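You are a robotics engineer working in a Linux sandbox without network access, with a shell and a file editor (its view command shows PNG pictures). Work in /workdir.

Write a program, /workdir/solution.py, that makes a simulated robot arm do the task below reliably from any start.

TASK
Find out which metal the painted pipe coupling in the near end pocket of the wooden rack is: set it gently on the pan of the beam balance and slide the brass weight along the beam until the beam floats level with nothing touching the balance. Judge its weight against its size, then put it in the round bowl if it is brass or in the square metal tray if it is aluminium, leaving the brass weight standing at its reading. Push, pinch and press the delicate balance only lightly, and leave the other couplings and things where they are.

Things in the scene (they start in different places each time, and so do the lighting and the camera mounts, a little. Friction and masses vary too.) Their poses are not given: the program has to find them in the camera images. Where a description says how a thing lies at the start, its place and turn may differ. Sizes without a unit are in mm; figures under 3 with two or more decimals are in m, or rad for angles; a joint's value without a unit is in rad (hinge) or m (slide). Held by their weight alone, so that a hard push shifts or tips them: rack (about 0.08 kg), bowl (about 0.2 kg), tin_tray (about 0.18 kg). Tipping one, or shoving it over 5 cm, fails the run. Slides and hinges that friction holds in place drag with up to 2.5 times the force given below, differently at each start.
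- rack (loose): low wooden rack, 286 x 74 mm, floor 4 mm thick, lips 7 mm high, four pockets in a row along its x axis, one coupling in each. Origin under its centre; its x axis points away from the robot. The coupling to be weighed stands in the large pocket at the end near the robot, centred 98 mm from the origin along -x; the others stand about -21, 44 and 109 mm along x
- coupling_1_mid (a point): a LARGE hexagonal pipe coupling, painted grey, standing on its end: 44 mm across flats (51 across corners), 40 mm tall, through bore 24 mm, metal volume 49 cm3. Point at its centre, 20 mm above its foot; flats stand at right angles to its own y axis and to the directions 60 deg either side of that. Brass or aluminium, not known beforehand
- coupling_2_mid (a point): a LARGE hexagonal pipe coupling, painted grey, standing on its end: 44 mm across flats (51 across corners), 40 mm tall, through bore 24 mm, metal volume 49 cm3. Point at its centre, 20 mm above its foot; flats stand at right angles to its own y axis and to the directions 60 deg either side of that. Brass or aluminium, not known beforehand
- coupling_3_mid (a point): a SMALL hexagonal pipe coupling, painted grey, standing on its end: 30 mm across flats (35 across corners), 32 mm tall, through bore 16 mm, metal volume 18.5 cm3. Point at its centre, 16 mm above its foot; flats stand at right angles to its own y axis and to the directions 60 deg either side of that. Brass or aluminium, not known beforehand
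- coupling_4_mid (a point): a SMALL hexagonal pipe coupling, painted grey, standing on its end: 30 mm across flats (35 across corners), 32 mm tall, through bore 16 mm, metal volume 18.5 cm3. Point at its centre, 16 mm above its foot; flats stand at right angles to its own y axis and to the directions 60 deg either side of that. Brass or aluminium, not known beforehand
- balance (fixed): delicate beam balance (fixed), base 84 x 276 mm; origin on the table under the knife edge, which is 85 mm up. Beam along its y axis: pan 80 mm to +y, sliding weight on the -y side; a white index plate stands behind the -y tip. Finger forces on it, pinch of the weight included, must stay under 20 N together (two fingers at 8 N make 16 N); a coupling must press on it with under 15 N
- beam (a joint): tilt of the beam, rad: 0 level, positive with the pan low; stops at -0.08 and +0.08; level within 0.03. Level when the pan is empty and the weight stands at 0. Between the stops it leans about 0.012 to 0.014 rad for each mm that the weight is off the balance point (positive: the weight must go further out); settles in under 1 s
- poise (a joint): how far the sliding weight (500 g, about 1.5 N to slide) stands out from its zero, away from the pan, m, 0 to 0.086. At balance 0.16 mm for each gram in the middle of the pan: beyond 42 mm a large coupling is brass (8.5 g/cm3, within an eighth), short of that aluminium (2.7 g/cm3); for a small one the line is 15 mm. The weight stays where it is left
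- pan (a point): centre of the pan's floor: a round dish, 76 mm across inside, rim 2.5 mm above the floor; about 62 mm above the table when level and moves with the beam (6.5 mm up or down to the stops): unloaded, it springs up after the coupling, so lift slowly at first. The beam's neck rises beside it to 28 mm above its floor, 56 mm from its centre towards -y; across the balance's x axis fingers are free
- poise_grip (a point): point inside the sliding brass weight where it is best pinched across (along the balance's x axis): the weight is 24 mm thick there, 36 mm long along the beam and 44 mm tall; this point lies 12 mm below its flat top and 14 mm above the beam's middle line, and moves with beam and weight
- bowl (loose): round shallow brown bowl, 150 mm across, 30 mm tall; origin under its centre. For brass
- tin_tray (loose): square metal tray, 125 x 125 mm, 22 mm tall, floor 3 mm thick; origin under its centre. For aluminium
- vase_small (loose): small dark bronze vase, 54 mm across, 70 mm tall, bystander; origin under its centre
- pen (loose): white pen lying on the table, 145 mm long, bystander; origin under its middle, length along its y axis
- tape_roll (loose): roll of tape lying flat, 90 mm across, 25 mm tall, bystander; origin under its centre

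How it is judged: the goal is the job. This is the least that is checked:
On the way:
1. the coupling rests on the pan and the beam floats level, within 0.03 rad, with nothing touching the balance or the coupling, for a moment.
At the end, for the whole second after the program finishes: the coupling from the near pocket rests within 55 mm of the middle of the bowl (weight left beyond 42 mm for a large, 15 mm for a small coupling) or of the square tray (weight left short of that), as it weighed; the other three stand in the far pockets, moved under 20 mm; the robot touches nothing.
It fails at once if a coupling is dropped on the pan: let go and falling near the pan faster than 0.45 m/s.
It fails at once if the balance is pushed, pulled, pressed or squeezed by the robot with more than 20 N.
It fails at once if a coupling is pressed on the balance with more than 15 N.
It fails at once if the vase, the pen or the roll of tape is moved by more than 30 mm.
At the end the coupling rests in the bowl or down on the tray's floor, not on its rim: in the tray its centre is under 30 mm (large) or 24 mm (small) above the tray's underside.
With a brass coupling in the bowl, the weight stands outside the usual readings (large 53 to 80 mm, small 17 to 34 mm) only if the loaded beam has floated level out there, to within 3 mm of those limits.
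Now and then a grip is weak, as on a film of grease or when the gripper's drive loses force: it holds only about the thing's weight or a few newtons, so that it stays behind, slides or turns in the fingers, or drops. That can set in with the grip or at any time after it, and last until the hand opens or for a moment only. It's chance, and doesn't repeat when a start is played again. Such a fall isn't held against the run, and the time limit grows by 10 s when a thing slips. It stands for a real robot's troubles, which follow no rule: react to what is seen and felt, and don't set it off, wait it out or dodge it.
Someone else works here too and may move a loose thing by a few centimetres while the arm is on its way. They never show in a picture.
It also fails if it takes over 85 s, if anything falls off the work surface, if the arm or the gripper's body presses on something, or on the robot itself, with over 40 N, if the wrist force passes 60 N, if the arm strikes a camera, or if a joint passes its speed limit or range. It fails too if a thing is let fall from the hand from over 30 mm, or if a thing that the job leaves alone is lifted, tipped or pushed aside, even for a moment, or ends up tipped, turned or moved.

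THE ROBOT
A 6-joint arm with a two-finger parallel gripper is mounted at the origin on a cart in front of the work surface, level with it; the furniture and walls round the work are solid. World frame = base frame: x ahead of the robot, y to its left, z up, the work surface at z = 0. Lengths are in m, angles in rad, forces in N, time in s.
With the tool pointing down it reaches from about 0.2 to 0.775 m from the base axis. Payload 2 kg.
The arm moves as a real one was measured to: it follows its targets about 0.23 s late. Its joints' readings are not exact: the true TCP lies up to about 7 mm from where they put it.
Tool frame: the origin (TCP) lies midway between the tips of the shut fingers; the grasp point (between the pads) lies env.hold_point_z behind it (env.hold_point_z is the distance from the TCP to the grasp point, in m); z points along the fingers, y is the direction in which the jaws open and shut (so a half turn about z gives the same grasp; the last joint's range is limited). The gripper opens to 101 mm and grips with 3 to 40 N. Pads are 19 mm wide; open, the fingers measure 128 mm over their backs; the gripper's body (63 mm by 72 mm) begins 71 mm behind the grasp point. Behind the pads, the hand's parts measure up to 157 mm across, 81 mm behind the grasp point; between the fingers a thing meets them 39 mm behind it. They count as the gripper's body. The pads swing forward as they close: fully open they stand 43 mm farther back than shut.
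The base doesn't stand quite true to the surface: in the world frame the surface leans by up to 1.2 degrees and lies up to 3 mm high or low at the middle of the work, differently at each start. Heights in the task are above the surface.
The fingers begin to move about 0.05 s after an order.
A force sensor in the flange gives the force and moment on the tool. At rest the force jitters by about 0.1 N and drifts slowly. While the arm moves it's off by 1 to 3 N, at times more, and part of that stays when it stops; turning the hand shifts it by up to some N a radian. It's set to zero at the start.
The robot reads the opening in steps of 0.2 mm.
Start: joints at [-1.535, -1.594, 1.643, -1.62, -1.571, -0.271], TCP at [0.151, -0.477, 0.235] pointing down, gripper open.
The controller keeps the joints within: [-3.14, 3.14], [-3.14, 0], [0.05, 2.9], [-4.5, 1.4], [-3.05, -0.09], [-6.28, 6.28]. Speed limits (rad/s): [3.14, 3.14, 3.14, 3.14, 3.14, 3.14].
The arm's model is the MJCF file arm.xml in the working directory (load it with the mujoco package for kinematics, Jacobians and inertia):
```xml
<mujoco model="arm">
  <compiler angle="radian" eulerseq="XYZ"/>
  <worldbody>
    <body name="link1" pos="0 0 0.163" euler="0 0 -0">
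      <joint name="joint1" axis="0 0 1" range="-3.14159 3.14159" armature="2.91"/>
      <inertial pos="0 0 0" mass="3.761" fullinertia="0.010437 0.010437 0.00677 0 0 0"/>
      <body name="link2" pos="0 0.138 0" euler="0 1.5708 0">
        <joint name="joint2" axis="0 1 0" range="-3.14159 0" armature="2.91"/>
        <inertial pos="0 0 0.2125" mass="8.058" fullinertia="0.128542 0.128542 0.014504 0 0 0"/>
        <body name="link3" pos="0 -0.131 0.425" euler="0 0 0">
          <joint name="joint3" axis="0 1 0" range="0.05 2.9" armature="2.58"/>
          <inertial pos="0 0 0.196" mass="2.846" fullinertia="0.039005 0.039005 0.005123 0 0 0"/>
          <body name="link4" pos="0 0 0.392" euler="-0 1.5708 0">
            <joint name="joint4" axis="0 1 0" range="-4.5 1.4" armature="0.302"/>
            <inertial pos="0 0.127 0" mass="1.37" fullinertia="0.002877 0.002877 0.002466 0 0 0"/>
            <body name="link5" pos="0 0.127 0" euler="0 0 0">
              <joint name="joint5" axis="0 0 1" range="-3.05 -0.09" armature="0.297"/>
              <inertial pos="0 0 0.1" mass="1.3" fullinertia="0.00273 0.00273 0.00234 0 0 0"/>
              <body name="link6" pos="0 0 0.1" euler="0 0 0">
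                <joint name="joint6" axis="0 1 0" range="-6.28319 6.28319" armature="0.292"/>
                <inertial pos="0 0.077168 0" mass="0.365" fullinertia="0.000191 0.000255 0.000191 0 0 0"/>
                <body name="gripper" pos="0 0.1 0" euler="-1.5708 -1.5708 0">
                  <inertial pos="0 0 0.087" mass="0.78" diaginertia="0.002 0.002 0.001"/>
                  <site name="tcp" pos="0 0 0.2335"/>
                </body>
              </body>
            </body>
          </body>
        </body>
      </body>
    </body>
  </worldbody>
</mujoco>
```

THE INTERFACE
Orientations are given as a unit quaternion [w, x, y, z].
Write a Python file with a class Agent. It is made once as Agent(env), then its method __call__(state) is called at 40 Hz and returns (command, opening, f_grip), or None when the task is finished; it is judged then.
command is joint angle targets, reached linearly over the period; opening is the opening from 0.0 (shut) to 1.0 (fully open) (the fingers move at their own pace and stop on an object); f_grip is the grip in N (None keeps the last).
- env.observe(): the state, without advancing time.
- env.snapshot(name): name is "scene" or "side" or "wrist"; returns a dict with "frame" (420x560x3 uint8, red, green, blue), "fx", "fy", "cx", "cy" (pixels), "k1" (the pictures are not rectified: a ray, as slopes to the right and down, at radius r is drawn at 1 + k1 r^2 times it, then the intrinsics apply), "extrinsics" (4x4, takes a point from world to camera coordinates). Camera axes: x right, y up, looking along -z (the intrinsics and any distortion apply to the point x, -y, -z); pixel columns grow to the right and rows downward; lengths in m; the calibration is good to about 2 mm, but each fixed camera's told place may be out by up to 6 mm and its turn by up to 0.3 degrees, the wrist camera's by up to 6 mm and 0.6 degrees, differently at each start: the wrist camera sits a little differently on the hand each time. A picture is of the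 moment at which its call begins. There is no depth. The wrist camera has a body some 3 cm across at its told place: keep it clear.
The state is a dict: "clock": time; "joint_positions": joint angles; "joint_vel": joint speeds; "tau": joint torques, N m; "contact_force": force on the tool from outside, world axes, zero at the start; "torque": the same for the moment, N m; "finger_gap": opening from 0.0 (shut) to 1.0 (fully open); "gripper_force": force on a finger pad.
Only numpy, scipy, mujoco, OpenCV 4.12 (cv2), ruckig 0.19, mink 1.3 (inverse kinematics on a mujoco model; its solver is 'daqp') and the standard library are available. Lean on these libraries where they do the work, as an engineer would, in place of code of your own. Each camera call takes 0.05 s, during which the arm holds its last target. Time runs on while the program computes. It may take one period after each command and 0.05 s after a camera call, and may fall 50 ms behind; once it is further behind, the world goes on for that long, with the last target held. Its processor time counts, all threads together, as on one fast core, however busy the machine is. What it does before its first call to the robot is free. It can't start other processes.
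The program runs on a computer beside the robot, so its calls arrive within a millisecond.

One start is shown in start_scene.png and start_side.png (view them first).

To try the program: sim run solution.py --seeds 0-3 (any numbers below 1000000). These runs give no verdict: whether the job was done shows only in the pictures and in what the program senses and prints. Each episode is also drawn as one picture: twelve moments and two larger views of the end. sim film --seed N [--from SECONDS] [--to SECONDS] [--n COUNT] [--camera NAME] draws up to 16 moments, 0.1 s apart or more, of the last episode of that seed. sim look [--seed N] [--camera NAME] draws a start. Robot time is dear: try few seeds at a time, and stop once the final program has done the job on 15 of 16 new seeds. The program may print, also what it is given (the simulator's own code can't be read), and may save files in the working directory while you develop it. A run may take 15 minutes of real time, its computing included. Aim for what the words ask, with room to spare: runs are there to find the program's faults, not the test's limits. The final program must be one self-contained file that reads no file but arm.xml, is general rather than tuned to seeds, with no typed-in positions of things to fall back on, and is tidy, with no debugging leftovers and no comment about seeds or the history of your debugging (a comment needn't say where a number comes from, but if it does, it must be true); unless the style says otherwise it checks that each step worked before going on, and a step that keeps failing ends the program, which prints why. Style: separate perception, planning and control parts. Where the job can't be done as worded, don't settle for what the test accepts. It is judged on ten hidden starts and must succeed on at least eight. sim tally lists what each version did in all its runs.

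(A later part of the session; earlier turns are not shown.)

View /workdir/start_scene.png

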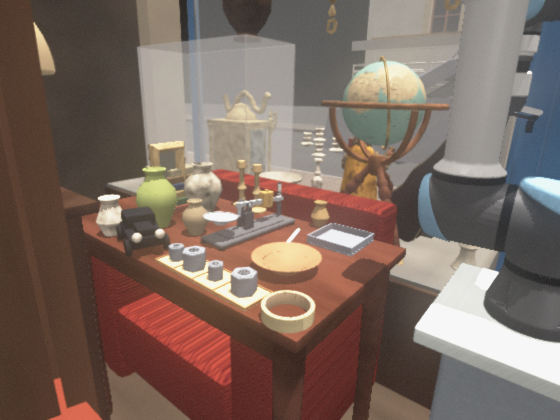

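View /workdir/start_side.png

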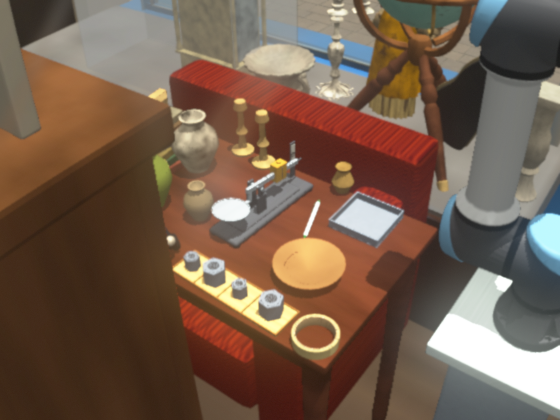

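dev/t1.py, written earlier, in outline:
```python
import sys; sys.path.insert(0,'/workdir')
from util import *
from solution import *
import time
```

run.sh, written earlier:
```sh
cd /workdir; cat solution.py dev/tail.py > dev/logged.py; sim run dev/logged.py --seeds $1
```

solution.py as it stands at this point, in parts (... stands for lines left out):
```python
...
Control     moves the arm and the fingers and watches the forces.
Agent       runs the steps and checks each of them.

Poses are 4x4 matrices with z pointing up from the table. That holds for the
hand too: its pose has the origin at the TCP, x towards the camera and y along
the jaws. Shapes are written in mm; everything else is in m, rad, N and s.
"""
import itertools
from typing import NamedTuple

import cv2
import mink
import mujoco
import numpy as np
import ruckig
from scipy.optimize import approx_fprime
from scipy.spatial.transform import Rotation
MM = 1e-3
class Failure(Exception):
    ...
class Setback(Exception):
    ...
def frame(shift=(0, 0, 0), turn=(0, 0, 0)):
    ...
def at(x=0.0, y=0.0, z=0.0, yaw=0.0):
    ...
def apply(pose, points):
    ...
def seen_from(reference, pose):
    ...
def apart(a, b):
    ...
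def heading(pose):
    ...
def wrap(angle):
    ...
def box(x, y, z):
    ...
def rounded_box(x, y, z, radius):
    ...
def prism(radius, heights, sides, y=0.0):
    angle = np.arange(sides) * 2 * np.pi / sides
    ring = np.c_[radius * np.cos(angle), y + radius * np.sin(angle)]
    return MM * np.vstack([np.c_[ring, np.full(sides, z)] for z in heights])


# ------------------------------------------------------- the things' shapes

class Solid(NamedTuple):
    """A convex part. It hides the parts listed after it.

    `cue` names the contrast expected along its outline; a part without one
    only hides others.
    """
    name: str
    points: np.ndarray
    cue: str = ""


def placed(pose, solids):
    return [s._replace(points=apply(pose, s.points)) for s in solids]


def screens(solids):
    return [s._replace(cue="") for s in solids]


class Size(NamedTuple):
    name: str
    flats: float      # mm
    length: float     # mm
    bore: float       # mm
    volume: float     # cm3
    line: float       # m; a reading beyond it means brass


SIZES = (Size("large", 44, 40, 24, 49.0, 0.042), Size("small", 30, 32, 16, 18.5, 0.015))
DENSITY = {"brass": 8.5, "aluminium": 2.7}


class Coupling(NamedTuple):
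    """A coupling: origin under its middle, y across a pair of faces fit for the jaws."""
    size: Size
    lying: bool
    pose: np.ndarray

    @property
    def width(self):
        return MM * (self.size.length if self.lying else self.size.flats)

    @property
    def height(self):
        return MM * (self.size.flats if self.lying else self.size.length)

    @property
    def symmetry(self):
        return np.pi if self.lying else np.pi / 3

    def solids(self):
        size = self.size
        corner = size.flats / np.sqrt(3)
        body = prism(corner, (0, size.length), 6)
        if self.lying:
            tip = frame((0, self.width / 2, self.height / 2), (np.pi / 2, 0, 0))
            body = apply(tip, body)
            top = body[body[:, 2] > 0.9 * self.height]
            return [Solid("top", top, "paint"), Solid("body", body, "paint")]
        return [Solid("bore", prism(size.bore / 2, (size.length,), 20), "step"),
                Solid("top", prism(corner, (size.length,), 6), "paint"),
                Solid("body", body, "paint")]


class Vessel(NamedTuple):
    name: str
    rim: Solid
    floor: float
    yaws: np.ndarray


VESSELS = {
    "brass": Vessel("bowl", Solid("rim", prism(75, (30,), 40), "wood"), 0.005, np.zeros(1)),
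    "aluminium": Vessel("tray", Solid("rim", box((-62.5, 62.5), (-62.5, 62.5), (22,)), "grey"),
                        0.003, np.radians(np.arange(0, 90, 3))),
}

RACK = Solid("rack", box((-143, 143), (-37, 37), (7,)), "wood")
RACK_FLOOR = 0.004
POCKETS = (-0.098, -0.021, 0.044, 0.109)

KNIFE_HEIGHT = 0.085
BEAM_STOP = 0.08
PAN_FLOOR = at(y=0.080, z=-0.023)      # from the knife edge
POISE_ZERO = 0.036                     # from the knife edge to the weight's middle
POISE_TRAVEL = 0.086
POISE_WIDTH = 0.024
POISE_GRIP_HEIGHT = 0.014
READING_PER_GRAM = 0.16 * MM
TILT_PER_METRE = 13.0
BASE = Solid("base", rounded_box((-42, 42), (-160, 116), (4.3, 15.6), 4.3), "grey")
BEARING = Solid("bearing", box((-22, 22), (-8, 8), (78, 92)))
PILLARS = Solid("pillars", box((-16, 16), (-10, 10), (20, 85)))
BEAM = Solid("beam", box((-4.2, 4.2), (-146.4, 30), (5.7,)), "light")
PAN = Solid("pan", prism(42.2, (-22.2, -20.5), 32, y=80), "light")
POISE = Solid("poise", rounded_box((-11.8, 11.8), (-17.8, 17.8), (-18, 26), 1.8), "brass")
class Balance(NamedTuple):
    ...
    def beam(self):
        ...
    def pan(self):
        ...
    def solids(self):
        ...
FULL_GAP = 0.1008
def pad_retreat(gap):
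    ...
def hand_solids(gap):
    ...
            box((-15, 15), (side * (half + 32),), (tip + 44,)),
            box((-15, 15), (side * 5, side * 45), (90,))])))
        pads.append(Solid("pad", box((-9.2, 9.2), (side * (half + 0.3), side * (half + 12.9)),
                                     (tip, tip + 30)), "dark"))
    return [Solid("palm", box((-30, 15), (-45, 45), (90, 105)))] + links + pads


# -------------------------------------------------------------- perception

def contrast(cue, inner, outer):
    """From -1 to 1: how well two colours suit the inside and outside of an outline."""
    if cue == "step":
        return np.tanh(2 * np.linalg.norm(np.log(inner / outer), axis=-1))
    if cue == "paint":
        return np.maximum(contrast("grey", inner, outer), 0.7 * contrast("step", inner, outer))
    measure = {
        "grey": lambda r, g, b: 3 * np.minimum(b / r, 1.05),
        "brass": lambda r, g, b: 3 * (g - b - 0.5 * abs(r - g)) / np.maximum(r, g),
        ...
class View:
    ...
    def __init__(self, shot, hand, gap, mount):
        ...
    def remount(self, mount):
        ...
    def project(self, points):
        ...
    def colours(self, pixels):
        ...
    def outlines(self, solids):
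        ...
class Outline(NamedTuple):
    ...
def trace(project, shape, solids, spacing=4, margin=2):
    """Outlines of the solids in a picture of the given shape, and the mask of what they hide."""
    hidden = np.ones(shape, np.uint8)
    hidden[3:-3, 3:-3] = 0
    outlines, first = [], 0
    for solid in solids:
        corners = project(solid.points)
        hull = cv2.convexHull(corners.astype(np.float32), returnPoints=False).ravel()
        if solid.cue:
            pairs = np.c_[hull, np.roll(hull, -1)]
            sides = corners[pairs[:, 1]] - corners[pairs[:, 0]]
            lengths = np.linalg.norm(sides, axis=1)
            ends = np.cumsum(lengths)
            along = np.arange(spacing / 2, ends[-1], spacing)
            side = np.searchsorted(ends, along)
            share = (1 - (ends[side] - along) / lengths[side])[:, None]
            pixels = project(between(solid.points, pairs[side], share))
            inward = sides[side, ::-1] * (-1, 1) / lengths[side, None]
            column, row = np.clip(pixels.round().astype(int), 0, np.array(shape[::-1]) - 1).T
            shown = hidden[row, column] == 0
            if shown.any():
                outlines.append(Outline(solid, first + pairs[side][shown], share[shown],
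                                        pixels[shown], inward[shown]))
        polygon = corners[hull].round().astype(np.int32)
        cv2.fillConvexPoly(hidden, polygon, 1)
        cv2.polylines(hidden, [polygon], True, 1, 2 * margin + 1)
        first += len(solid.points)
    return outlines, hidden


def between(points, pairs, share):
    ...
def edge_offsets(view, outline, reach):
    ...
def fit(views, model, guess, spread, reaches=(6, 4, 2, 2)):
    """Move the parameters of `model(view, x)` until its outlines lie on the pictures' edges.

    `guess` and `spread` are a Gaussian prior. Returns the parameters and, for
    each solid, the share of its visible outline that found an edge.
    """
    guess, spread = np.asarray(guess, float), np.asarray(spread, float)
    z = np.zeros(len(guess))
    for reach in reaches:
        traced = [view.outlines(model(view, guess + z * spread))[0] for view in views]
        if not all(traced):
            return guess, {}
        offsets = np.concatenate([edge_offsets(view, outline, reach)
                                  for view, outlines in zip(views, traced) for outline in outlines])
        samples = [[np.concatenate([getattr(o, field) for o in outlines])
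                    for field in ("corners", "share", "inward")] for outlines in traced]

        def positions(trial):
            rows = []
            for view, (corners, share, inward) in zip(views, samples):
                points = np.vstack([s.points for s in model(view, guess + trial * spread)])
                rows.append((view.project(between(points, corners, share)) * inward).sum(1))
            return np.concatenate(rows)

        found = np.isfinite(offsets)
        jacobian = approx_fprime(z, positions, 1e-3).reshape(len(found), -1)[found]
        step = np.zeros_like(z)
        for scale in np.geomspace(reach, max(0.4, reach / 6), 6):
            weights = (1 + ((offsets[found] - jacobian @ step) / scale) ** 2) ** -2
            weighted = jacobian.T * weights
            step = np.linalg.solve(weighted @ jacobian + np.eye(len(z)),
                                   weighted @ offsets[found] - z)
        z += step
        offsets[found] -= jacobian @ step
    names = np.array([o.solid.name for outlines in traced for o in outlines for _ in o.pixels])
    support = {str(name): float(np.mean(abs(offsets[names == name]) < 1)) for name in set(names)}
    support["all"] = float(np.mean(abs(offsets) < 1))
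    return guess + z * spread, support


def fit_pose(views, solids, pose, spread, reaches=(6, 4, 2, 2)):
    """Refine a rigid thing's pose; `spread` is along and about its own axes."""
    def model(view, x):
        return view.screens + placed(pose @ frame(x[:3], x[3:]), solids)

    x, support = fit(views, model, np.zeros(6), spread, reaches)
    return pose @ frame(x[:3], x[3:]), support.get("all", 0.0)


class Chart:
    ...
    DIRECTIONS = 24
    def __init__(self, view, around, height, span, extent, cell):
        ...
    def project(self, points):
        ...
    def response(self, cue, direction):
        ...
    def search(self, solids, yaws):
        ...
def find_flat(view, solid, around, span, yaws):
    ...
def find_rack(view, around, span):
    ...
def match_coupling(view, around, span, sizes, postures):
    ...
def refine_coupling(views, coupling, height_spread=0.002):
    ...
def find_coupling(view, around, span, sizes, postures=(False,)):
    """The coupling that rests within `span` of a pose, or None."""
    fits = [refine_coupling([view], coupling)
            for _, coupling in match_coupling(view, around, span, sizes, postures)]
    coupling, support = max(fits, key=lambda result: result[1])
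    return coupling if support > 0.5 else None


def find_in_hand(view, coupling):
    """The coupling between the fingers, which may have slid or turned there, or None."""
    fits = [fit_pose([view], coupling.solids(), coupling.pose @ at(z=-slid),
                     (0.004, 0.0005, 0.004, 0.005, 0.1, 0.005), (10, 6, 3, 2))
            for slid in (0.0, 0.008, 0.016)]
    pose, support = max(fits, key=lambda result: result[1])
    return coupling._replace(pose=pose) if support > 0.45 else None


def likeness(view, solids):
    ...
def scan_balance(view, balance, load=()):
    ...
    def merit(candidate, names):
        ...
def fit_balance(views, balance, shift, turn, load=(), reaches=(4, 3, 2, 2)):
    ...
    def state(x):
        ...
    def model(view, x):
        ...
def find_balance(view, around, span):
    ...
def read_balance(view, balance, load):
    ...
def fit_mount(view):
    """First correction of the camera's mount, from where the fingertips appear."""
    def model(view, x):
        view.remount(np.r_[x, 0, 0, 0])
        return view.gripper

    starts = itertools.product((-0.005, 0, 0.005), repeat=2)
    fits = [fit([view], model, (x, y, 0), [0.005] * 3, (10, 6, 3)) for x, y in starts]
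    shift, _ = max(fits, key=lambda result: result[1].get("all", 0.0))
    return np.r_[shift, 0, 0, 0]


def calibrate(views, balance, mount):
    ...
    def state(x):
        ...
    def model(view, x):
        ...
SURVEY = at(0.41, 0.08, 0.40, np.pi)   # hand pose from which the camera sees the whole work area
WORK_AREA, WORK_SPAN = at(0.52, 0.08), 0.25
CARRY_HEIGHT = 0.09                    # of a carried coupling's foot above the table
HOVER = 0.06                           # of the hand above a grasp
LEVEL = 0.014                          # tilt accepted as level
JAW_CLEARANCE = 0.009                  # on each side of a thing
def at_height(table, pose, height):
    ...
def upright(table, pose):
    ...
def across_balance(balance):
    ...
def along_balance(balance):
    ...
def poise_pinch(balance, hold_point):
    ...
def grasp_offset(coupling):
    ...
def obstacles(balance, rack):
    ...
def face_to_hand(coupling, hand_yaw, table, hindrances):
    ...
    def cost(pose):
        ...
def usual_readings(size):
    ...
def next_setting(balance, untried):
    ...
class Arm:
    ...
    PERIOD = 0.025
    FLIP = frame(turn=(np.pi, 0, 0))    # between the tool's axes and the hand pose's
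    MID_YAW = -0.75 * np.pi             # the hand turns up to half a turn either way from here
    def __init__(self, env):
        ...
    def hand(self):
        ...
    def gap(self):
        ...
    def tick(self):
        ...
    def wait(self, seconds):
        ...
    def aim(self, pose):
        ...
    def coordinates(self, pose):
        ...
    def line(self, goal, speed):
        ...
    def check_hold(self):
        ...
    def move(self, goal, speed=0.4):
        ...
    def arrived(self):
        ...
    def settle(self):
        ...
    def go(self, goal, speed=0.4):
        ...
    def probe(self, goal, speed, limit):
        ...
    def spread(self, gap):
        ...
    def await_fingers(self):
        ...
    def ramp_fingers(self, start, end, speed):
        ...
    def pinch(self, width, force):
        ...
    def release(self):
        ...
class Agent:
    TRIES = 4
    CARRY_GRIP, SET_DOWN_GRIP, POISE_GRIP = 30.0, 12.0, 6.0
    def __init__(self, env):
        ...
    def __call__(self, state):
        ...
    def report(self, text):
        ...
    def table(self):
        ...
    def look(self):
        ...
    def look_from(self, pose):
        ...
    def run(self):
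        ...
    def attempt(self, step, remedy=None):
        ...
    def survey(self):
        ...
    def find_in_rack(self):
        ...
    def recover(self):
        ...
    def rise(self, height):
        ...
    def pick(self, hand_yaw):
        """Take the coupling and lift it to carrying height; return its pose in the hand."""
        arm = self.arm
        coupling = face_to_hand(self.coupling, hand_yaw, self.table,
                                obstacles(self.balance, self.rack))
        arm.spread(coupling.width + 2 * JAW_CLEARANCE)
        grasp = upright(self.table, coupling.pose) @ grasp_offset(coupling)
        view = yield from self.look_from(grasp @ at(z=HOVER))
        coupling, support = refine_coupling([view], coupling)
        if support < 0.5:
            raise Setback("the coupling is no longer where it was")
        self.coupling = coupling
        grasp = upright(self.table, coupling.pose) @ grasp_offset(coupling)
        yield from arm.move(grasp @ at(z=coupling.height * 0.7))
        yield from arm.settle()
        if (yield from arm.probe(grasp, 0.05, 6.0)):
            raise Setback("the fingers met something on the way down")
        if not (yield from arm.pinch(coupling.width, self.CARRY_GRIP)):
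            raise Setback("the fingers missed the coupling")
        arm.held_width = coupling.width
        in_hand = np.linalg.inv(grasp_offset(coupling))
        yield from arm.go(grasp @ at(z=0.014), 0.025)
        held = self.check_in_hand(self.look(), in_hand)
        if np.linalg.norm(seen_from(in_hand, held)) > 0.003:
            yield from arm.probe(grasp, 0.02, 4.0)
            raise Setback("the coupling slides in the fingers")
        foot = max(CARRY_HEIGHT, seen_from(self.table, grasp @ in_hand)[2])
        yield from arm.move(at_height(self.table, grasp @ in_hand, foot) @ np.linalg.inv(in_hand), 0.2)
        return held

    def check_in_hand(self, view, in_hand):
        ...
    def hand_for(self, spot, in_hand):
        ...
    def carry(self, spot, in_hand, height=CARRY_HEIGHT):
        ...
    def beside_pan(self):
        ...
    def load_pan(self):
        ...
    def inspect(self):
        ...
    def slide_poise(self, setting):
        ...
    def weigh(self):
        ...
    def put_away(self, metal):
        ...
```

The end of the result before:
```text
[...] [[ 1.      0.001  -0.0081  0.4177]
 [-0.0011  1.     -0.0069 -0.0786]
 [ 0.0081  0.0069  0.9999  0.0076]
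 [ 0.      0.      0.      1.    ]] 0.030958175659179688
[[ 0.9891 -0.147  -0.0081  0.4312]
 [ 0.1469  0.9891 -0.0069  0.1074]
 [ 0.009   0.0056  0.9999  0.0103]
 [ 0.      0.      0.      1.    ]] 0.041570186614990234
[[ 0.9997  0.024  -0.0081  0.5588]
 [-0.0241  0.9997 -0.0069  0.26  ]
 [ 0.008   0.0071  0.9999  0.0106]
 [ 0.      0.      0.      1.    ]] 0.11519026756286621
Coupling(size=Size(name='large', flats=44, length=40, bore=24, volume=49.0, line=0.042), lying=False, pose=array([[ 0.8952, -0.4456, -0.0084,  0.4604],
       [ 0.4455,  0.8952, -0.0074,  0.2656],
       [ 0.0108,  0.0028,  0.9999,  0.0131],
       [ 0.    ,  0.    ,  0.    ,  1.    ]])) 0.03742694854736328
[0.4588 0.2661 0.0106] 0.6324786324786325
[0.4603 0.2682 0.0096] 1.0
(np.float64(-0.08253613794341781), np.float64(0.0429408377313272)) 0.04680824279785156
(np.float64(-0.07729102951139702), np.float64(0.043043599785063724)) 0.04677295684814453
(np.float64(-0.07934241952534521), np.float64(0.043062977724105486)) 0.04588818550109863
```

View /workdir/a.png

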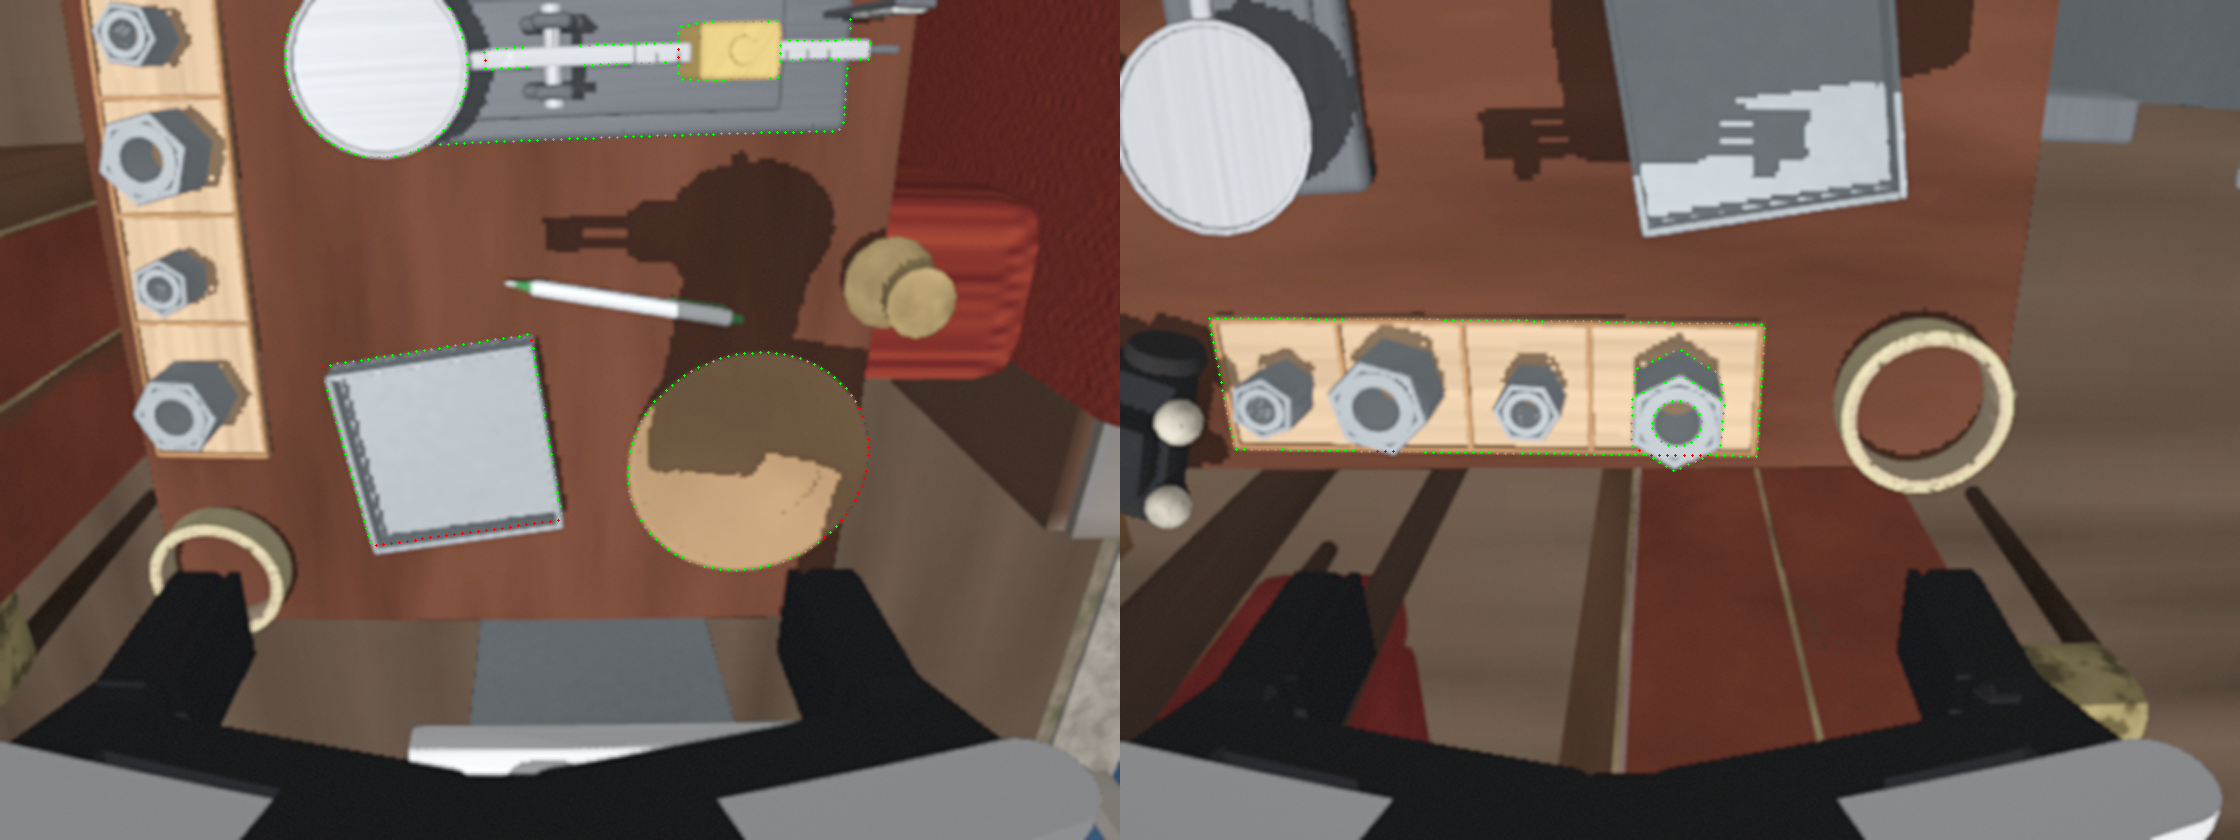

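```bash
cd /workdir; sed -i 's/(-62.5, 62.5), (22,))/(-62.5, 62.5), (0, 22))/; s/(-37, 37), (7,))/(-37, 37), (0, 7))/' solution.py; bash dev/run.sh 0
```

```text
seed 0: ran (15.39 s, 0.39 s of it while the program computed)
  peaks (forces smoothed over 0.04 s; joint_speed as a share of its limit): {'wrist_N': 3.32, 'joint_speed': 0.75}
  printed:
      8.9 s  the coupling is large
     14.0 s  the coupling is not seen in the fingers; trying again
     14.0 s  giving up: todo
    data/run_17992221454.pkl
seed 0 drawn, picture: /workdir/pics/film_3_0.png
1 run
```

```bash
cd /workdir/dev; cat > show.py <<'E'
from t1 import *
def ld(k=-1): return pickle.load(open(sorted(glob.glob('/workdir/data/run_*.pkl'))[k],'rb'))
def view(s): return View(s['shot'],s['hand'],s['gap'],s['mount'])
def cp(s): c=s['coupling']; return Coupling(Size(*c[0]),*c[1:])
if __name__=='__main__':
    S,L,F,N=ld(int(sys.argv[1]))
    for f in F:
        if f[1]!='fit_mount': print('%.1f'%f[0],f[1],f[2],f[3])
    I=[]
    for s in S:
        im=s['shot']['frame'][...,::-1].copy(); cv2.putText(im,'%d t=%.1f'%(len(I),s['t']),(5,20),0,.6,(0,255,255),2); I.append(im)
    sheet(I,4 if len(I)>9 else 3)
E
python show.py -1
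```

View /workdir/a.png

```text
2.9 fit_pose {'base': 0.52, 'all': 0.52} [0.0006 0.0003 0.0023 0.     0.     0.0048]
7.1 calibrate {'base': 0.95, 'beam': 0.94, 'pad': 0.93, 'poise': 0.92, 'pan': 0.96, 'all': 0.94} [-0.0023  0.0041 -0.0009  0.0023 -0.0072 -0.0058 -0.0036  0.0051  0.0045  0.0044 -0.0057 -0.0051 -0.0826  0.0434]
7.1 fit_pose {'rim': 0.98, 'all': 0.98} [-0.0019 -0.0004  0.0027  0.      0.     -0.0015]
7.1 fit_pose {'rim': 1.0, 'all': 1.0} [ 0.0016 -0.0006  0.0017  0.      0.     -0.0077]
7.1 fit_pose {'rack': 0.93, 'all': 0.93} [-0.0001  0.0007 -0.0016  0.      0.      0.0114]
8.9 fit_pose {'rack': 1.0, 'all': 1.0} [0.0004 0.0007 0.0042 0.     0.     0.0009]
8.9 fit_pose {'body': 0.96, 'bore': 0.38, 'top': 0.46, 'all': 0.57} [ 0.001   0.     -0.0012 -0.001  -0.0009 -0.0468]
8.9 fit_pose {'body': 0.67, 'bore': 0.12, 'top': 0.31, 'all': 0.34} [-0.0001  0.0001 -0.0002 -0.0002 -0.0001 -0.0415]
10.2 fit_pose {'body': 0.94, 'bore': 0.62, 'top': 0.5, 'all': 0.63} [-0.0008 -0.0005 -0.0013 -0.0008  0.0009  0.0077]
14.0 fit_pose {'body': 0.77, 'bore': 0.0, 'top': 0.49, 'all': 0.4} [-0.0015  0.0002 -0.0031  0.0001 -0.0186 -0.0001]
14.0 fit_pose {'body': 0.76, 'bore': 0.09, 'top': 0.07, 'all': 0.27} [-0.0037  0.0005  0.0019 -0.0006  0.1469 -0.    ]
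14.0 fit_pose {'body': 0.29, 'bore': 0.07, 'top': 0.13, 'all': 0.17} [ 0.0019  0.0001  0.0019 -0.0004 -0.0622 -0.0001]
```

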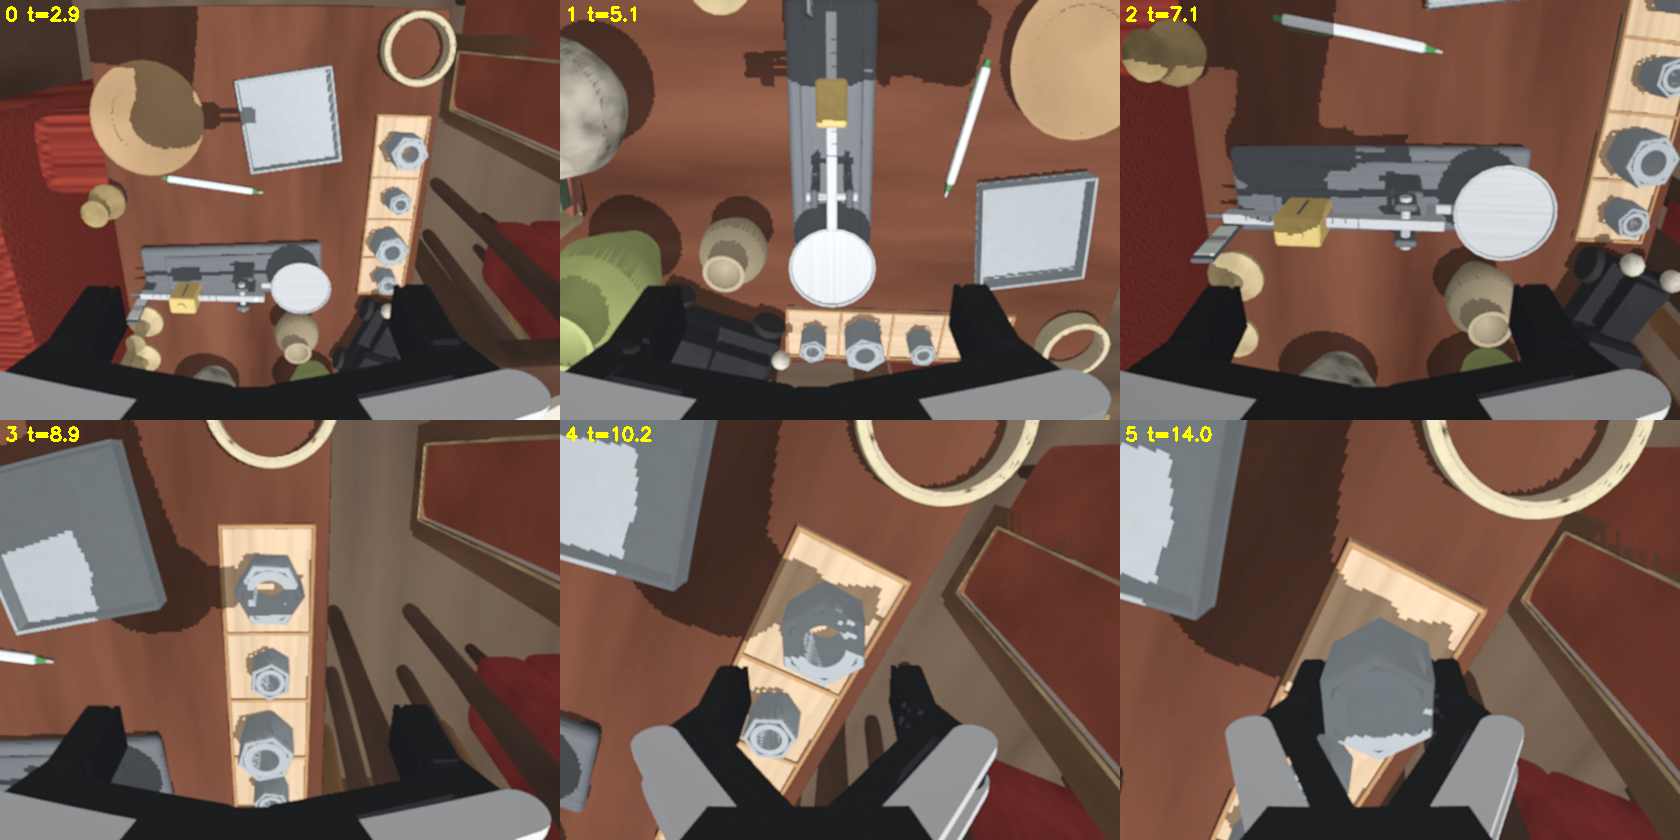

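```bash
cd /workdir; python - <<'E'
s=open('solution.py').read()
def rep(a,b):
    global s
    assert s.count(a)==1,(a,s.count(a)); s=s.replace(a,b)
rep('''    """A convex part. It hides the parts listed after it.

    `cue` names the contrast expected along its outline; a part without one
    only hides others.
    """
    name: str
    points: np.ndarray
    cue: str = ""
''','''    """A convex part. It hides the parts listed after it.

    `cue` names the contrast expected along its outline; a part without one
    only hides others. A `detail` hides nothing and may vanish in shadow.
    """
    name: str
    points: np.ndarray
    cue: str = ""
    detail: bool = False
''')
rep('[Solid("top", top, "paint"), ','[Solid("top", top, "step", True), ')
rep('(size.length,), 20), "step")','(size.length,), 20), "step", True)')
rep('(size.length,), 6), "paint"),','(size.length,), 6), "step", True),')
rep('''        polygon = corners[hull].round().astype(np.int32)
        cv2.fillConvexPoly(hidden, polygon, 1)
        cv2.polylines(hidden, [polygon], True, 1, 2 * margin + 1)
''','''        if not solid.detail:
            polygon = corners[hull].round().astype(np.int32)
            cv2.fillConvexPoly(hidden, polygon, 1)
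            cv2.polylines(hidden, [polygon], True, 1, 2 * margin + 1)
''')
rep('''    support = {str(name): float(np.mean(abs(offsets[names == name]) < 1)) for name in set(names)}
    support["all"] = float(np.mean(abs(offsets) < 1))
    return guess + z * spread, support
''','''    support = {str(name): float(np.mean(abs(offsets[names == name]) < 1)) for name in set(names)}
    return guess + z * spread, support
''')
rep('''    """Refine a rigid thing's pose; `spread` is along and about its own axes."""''',
'''    """Refine a rigid thing's pose; `spread` is along and about its own axes.

    Also returns the support of its silhouette, with a bonus for details seen.
    """''')
rep('''    return pose @ frame(x[:3], x[3:]), support.get("all", 0.0)''',
'''    merit = sum(support.get(s.name, 0.0) * (0.15 if s.detail else 1.0) for s in solids)
    return pose @ frame(x[:3], x[3:]), merit''')
rep('result[1].get("all", 0.0)','result[1].get("pad", 0.0)')
rep('return coupling if support > 0.5 else None','return coupling if support > RECOGNISED else None')
rep('if support > 0.45 else None','if support > RECOGNISED else None')
rep('if support < 0.5:','if support < RECOGNISED:')
rep('''# -------------------------------------------------------------- perception
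''','''# -------------------------------------------------------------- perception

RECOGNISED = 0.6    # support from which an outline is taken to be the coupling

''')
rep('''    fits = [fit_pose([view], coupling.solids(), coupling.pose @ at(z=-slid),''','''    view = copy.copy(view)
    view.screens = [s for s in view.screens if s.name != "pad"]
    fits = [fit_pose([view], coupling.solids(), coupling.pose @ at(z=-slid),''')
rep('import itertools','import copy\nimport itertools')
rep('''def find_in_hand(''','''def find_stray(view, size, around, span, resting_places, others):
    """A coupling that may have fallen anywhere within `span` of a pose, or None.

    `resting_places(pose)` puts a pose down on what lies under it; `others`
    are the poses of the couplings that are not meant.
    """
    tile = 0.07
    axis = np.arange(-round(span / tile), round(span / tile) + 1) * tile
    matches = [match for x, y in itertools.product(axis, axis)
               for match in match_coupling(view, around @ at(x, y), 0.6 * tile, [size], (False, True))
               if all(apart(other, match[1].pose) > 0.03 for other in others)]
    matches.sort(key=lambda match: -match[0])
    fits = []
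    for _, rough in matches[:8]:
        for spot in resting_places(rough.pose):
            fits += [refine_coupling([view], coupling, 0.004)
                     for _, coupling in match_coupling(view, spot, 0.015, [size], [rough.lying])]
    fits = [(c, support) for c, support in fits
            if support > RECOGNISED and all(apart(other, c.pose) > 0.03 for other in others)]
    return max(fits, key=lambda result: result[1])[0] if fits else None


def find_in_hand(''')
open('solution.py','w').write(s)
E
bash dev/run.sh 0; cd dev; python show.py -1
```

View /workdir/a.png

```text
seed 0: ran (54.93 s, 0.38 s of it while the program computed)
  peaks (forces smoothed over 0.04 s; joint_speed as a share of its limit): {'wrist_N': 3.9, 'joint_speed': 0.75}
  printed:
      8.8 s  the coupling is large
     21.8 s  weight at 43.3 mm, beam at -0.081 rad
     30.9 s  weight at 22.4 mm, beam at -0.018 rad
     39.2 s  weight at 21.7 mm, beam at -0.011 rad
     39.2 s  level: 136 g, 2.8 g/cm3, aluminium
    touch True [ 9.10216586e-06 -2.62186759e-04 -1.35730451e-03] [-0.22539925  0.07320935  0.00109845]
     53.6 s  the coupling is not seen in the tray; trying again
     53.6 s  giving up: todo
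    data/run_17992222462.pkl
seed 0 drawn, picture: /workdir/pics/film_4_0.png
1 run
2.9 fit_pose {'base': 0.52} [0.0006 0.0003 0.0023 0.     0.     0.0048]
7.0 calibrate {'beam': 0.94, 'pan': 0.97, 'base': 0.95, 'pad': 0.91, 'poise': 0.91} [-0.0023  0.0041 -0.0009  0.0023 -0.0071 -0.0057 -0.0036  0.0051  0.0045  0.0044 -0.0058 -0.0049 -0.083   0.0434]
7.0 fit_pose {'rim': 0.98} [-0.0019 -0.0004  0.0028  0.      0.     -0.0008]
7.0 fit_pose {'rim': 1.0} [ 0.0016 -0.0006  0.0017  0.      0.     -0.0074]
7.0 fit_pose {'rack': 0.92} [-0.0001  0.0007 -0.0018  0.      0.      0.0113]
8.8 fit_pose {'rack': 1.0} [0.0003 0.0007 0.0043 0.     0.     0.0011]
8.8 fit_pose {'bore': 0.46, 'body': 0.86, 'top': 0.79} [ 0.0023 -0.0008 -0.0045 -0.0002 -0.0006 -0.0303]
8.8 fit_pose {'bore': 0.12, 'body': 0.65, 'top': 0.54} [ 0.0008  0.001  -0.0003  0.0001 -0.0001 -0.0097]
10.2 fit_pose {'bore': 0.76, 'body': 0.79, 'top': 0.66} [-0.0015 -0.0007  0.0001  0.0004 -0.0008 -0.0126]
14.1 fit_pose {'bore': 0.02, 'body': 0.66, 'top': 0.55} [-0.0008  0.0002 -0.0012  0.0001 -0.0163 -0.    ]
14.1 fit_pose {'bore': 0.04, 'body': 0.55, 'top': 0.15} [-0.003   0.0002  0.0039  0.0002  0.1841 -0.0008]
14.1 fit_pose {'bore': 0.02, 'body': 0.26, 'top': 0.08} [ 0.002   0.0001  0.0041 -0.0004 -0.0103  0.0001]
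16.5 fit_pose {'bore': 0.05, 'body': 0.7, 'top': 0.64} [ 0.      0.0001  0.0002 -0.0011  0.0037 -0.0006]
16.5 fit_pose {'bore': 0.05, 'body': 0.46, 'top': 0.19} [-0.0058  0.0004 -0.0035 -0.0007  0.2558 -0.0006]
16.5 fit_pose {'bore': 0.05, 'body': 0.48, 'top': 0.2} [-0.0057  0.0003  0.0051 -0.0004  0.2676 -0.0007]
21.6 fit_balance {'pan': 0.98, 'beam': 1.0, 'poise': 0.89, 'base': 0.96} [-0.0001  0.0001  0.0001 -0.0001  0.0003 -0.0005 -0.0814  0.0433]
21.8 fit_balance {'pan': 0.98, 'beam': 1.0, 'poise': 0.91, 'base': 0.98} [-0.0001  0.0001  0.0001 -0.0001  0.0002 -0.0004 -0.0812  0.0433]
21.8 fit_pose {'bore': 1.0, 'body': 0.86, 'top': 0.9} [ 0.0006  0.0001 -0.0011 -0.0002  0.0005  0.0185]
21.8 fit_pose {'body': 0.38, 'top': 0.38} [ 0.0005 -0.      0.0004  0.0002 -0.      0.0037]
30.8 fit_balance {'pan': 1.0, 'beam': 1.0, 'poise': 0.89, 'base': 0.94} [-0.0001  0.0001  0.0001 -0.0001  0.0001 -0.0002 -0.0177  0.0224]
30.9 fit_balance {'pan': 1.0, 'beam': 1.0, 'poise': 0.89, 'base': 0.95} [-0.0001  0.0001  0.0001 -0.0001  0.0002 -0.0003 -0.0178  0.0224]
30.9 fit_pose {'bore': 1.0, 'body': 0.89, 'top': 0.85} [ 0.0004  0.0001 -0.0009  0.0001  0.001   0.0117]
30.9 fit_pose {'body': 0.44, 'top': 0.32} [-0.     -0.0007  0.0004  0.0004 -0.0001 -0.0773]
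39.0 fit_balance {'pan': 1.0, 'beam': 0.99, 'poise': 0.89, 'base': 0.94} [-0.0001  0.0001  0.0001 -0.0001  0.     -0.     -0.0117  0.0217]
39.2 fit_balance {'pan': 1.0, 'beam': 0.99, 'poise': 0.89, 'base': 0.94} [-0.0001  0.0001  0.0001 -0.0001  0.     -0.0002 -0.0114  0.0217]
39.2 fit_pose {'bore': 1.0, 'body': 0.89, 'top': 0.89} [ 0.0007  0.0001 -0.0016 -0.0001  0.0005  0.0187]
39.2 fit_pose {'body': 0.42, 'top': 0.39} [ 0.0002 -0.0004  0.0001 -0.0001 -0.0003 -0.1074]
41.2 fit_pose {'bore': 0.94, 'body': 0.9, 'top': 0.87} [-0.0015 -0.0007  0.0001  0.0009 -0.0013 -0.0135]
45.1 fit_pose {'bore': 0.14, 'body': 0.66, 'top': 0.66} [-0.0017  0.0002 -0.0034 -0.0001 -0.0112 -0.0004]
45.1 fit_pose {'bore': 0.09, 'body': 0.9, 'top': 0.32} [-0.0012  0.0002  0.0075  0.0001  0.0791 -0.0004]
45.1 fit_pose {'bore': 0.02, 'body': 0.27, 'top': 0.2} [-0.0015  0.0001  0.0024 -0.0001  0.1108  0.0005]
47.5 fit_pose {'bore': 0.14, 'body': 0.77, 'top': 0.59} [-0.0006 -0.0001 -0.003   0.0008 -0.088  -0.0001]
47.5 fit_pose {'bore': 0.02, 'body': 0.56, 'top': 0.31} [-0.0039  0.0004 -0.0017 -0.0008  0.233   0.0001]
47.5 fit_pose {'bore': 0.02, 'body': 0.56, 'top': 0.42} [-0.0029  0.0003  0.0096 -0.0006  0.2685 -0.0002]
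47.5 fit_pose {'rim': 0.99} [ 0.0004  0.0034 -0.0001  0.      0.     -0.0003]
48.5 fit_pose {'bore': 0.37, 'body': 0.66, 'top': 0.58} [ 0.0006  0.0001  0.0009 -0.0002 -0.0024 -0.0001]
48.5 fit_pose {'bore': 0.09, 'body': 0.59, 'top': 0.09} [-0.0016  0.      0.0058  0.0005  0.1651 -0.0008]
48.5 fit_pose {'bore': 0.02, 'body': 0.27, 'top': 0.25} [ 0.0045 -0.0002  0.0086  0.0003  0.0594 -0.0002]
48.5 fit_pose {'rim': 0.99} [-0.0029  0.0033 -0.0005  0.      0.     -0.0002]
53.6 fit_pose {'bore': 0.18, 'body': 0.35, 'top': 0.44} [-0.0006  0.0006 -0.      0.      0.0001 -0.0329]
53.6 fit_pose {'body': 0.5, 'top': 0.48} [-0.0003  0.001   0.0013 -0.0001 -0.0001 -0.0265]
```

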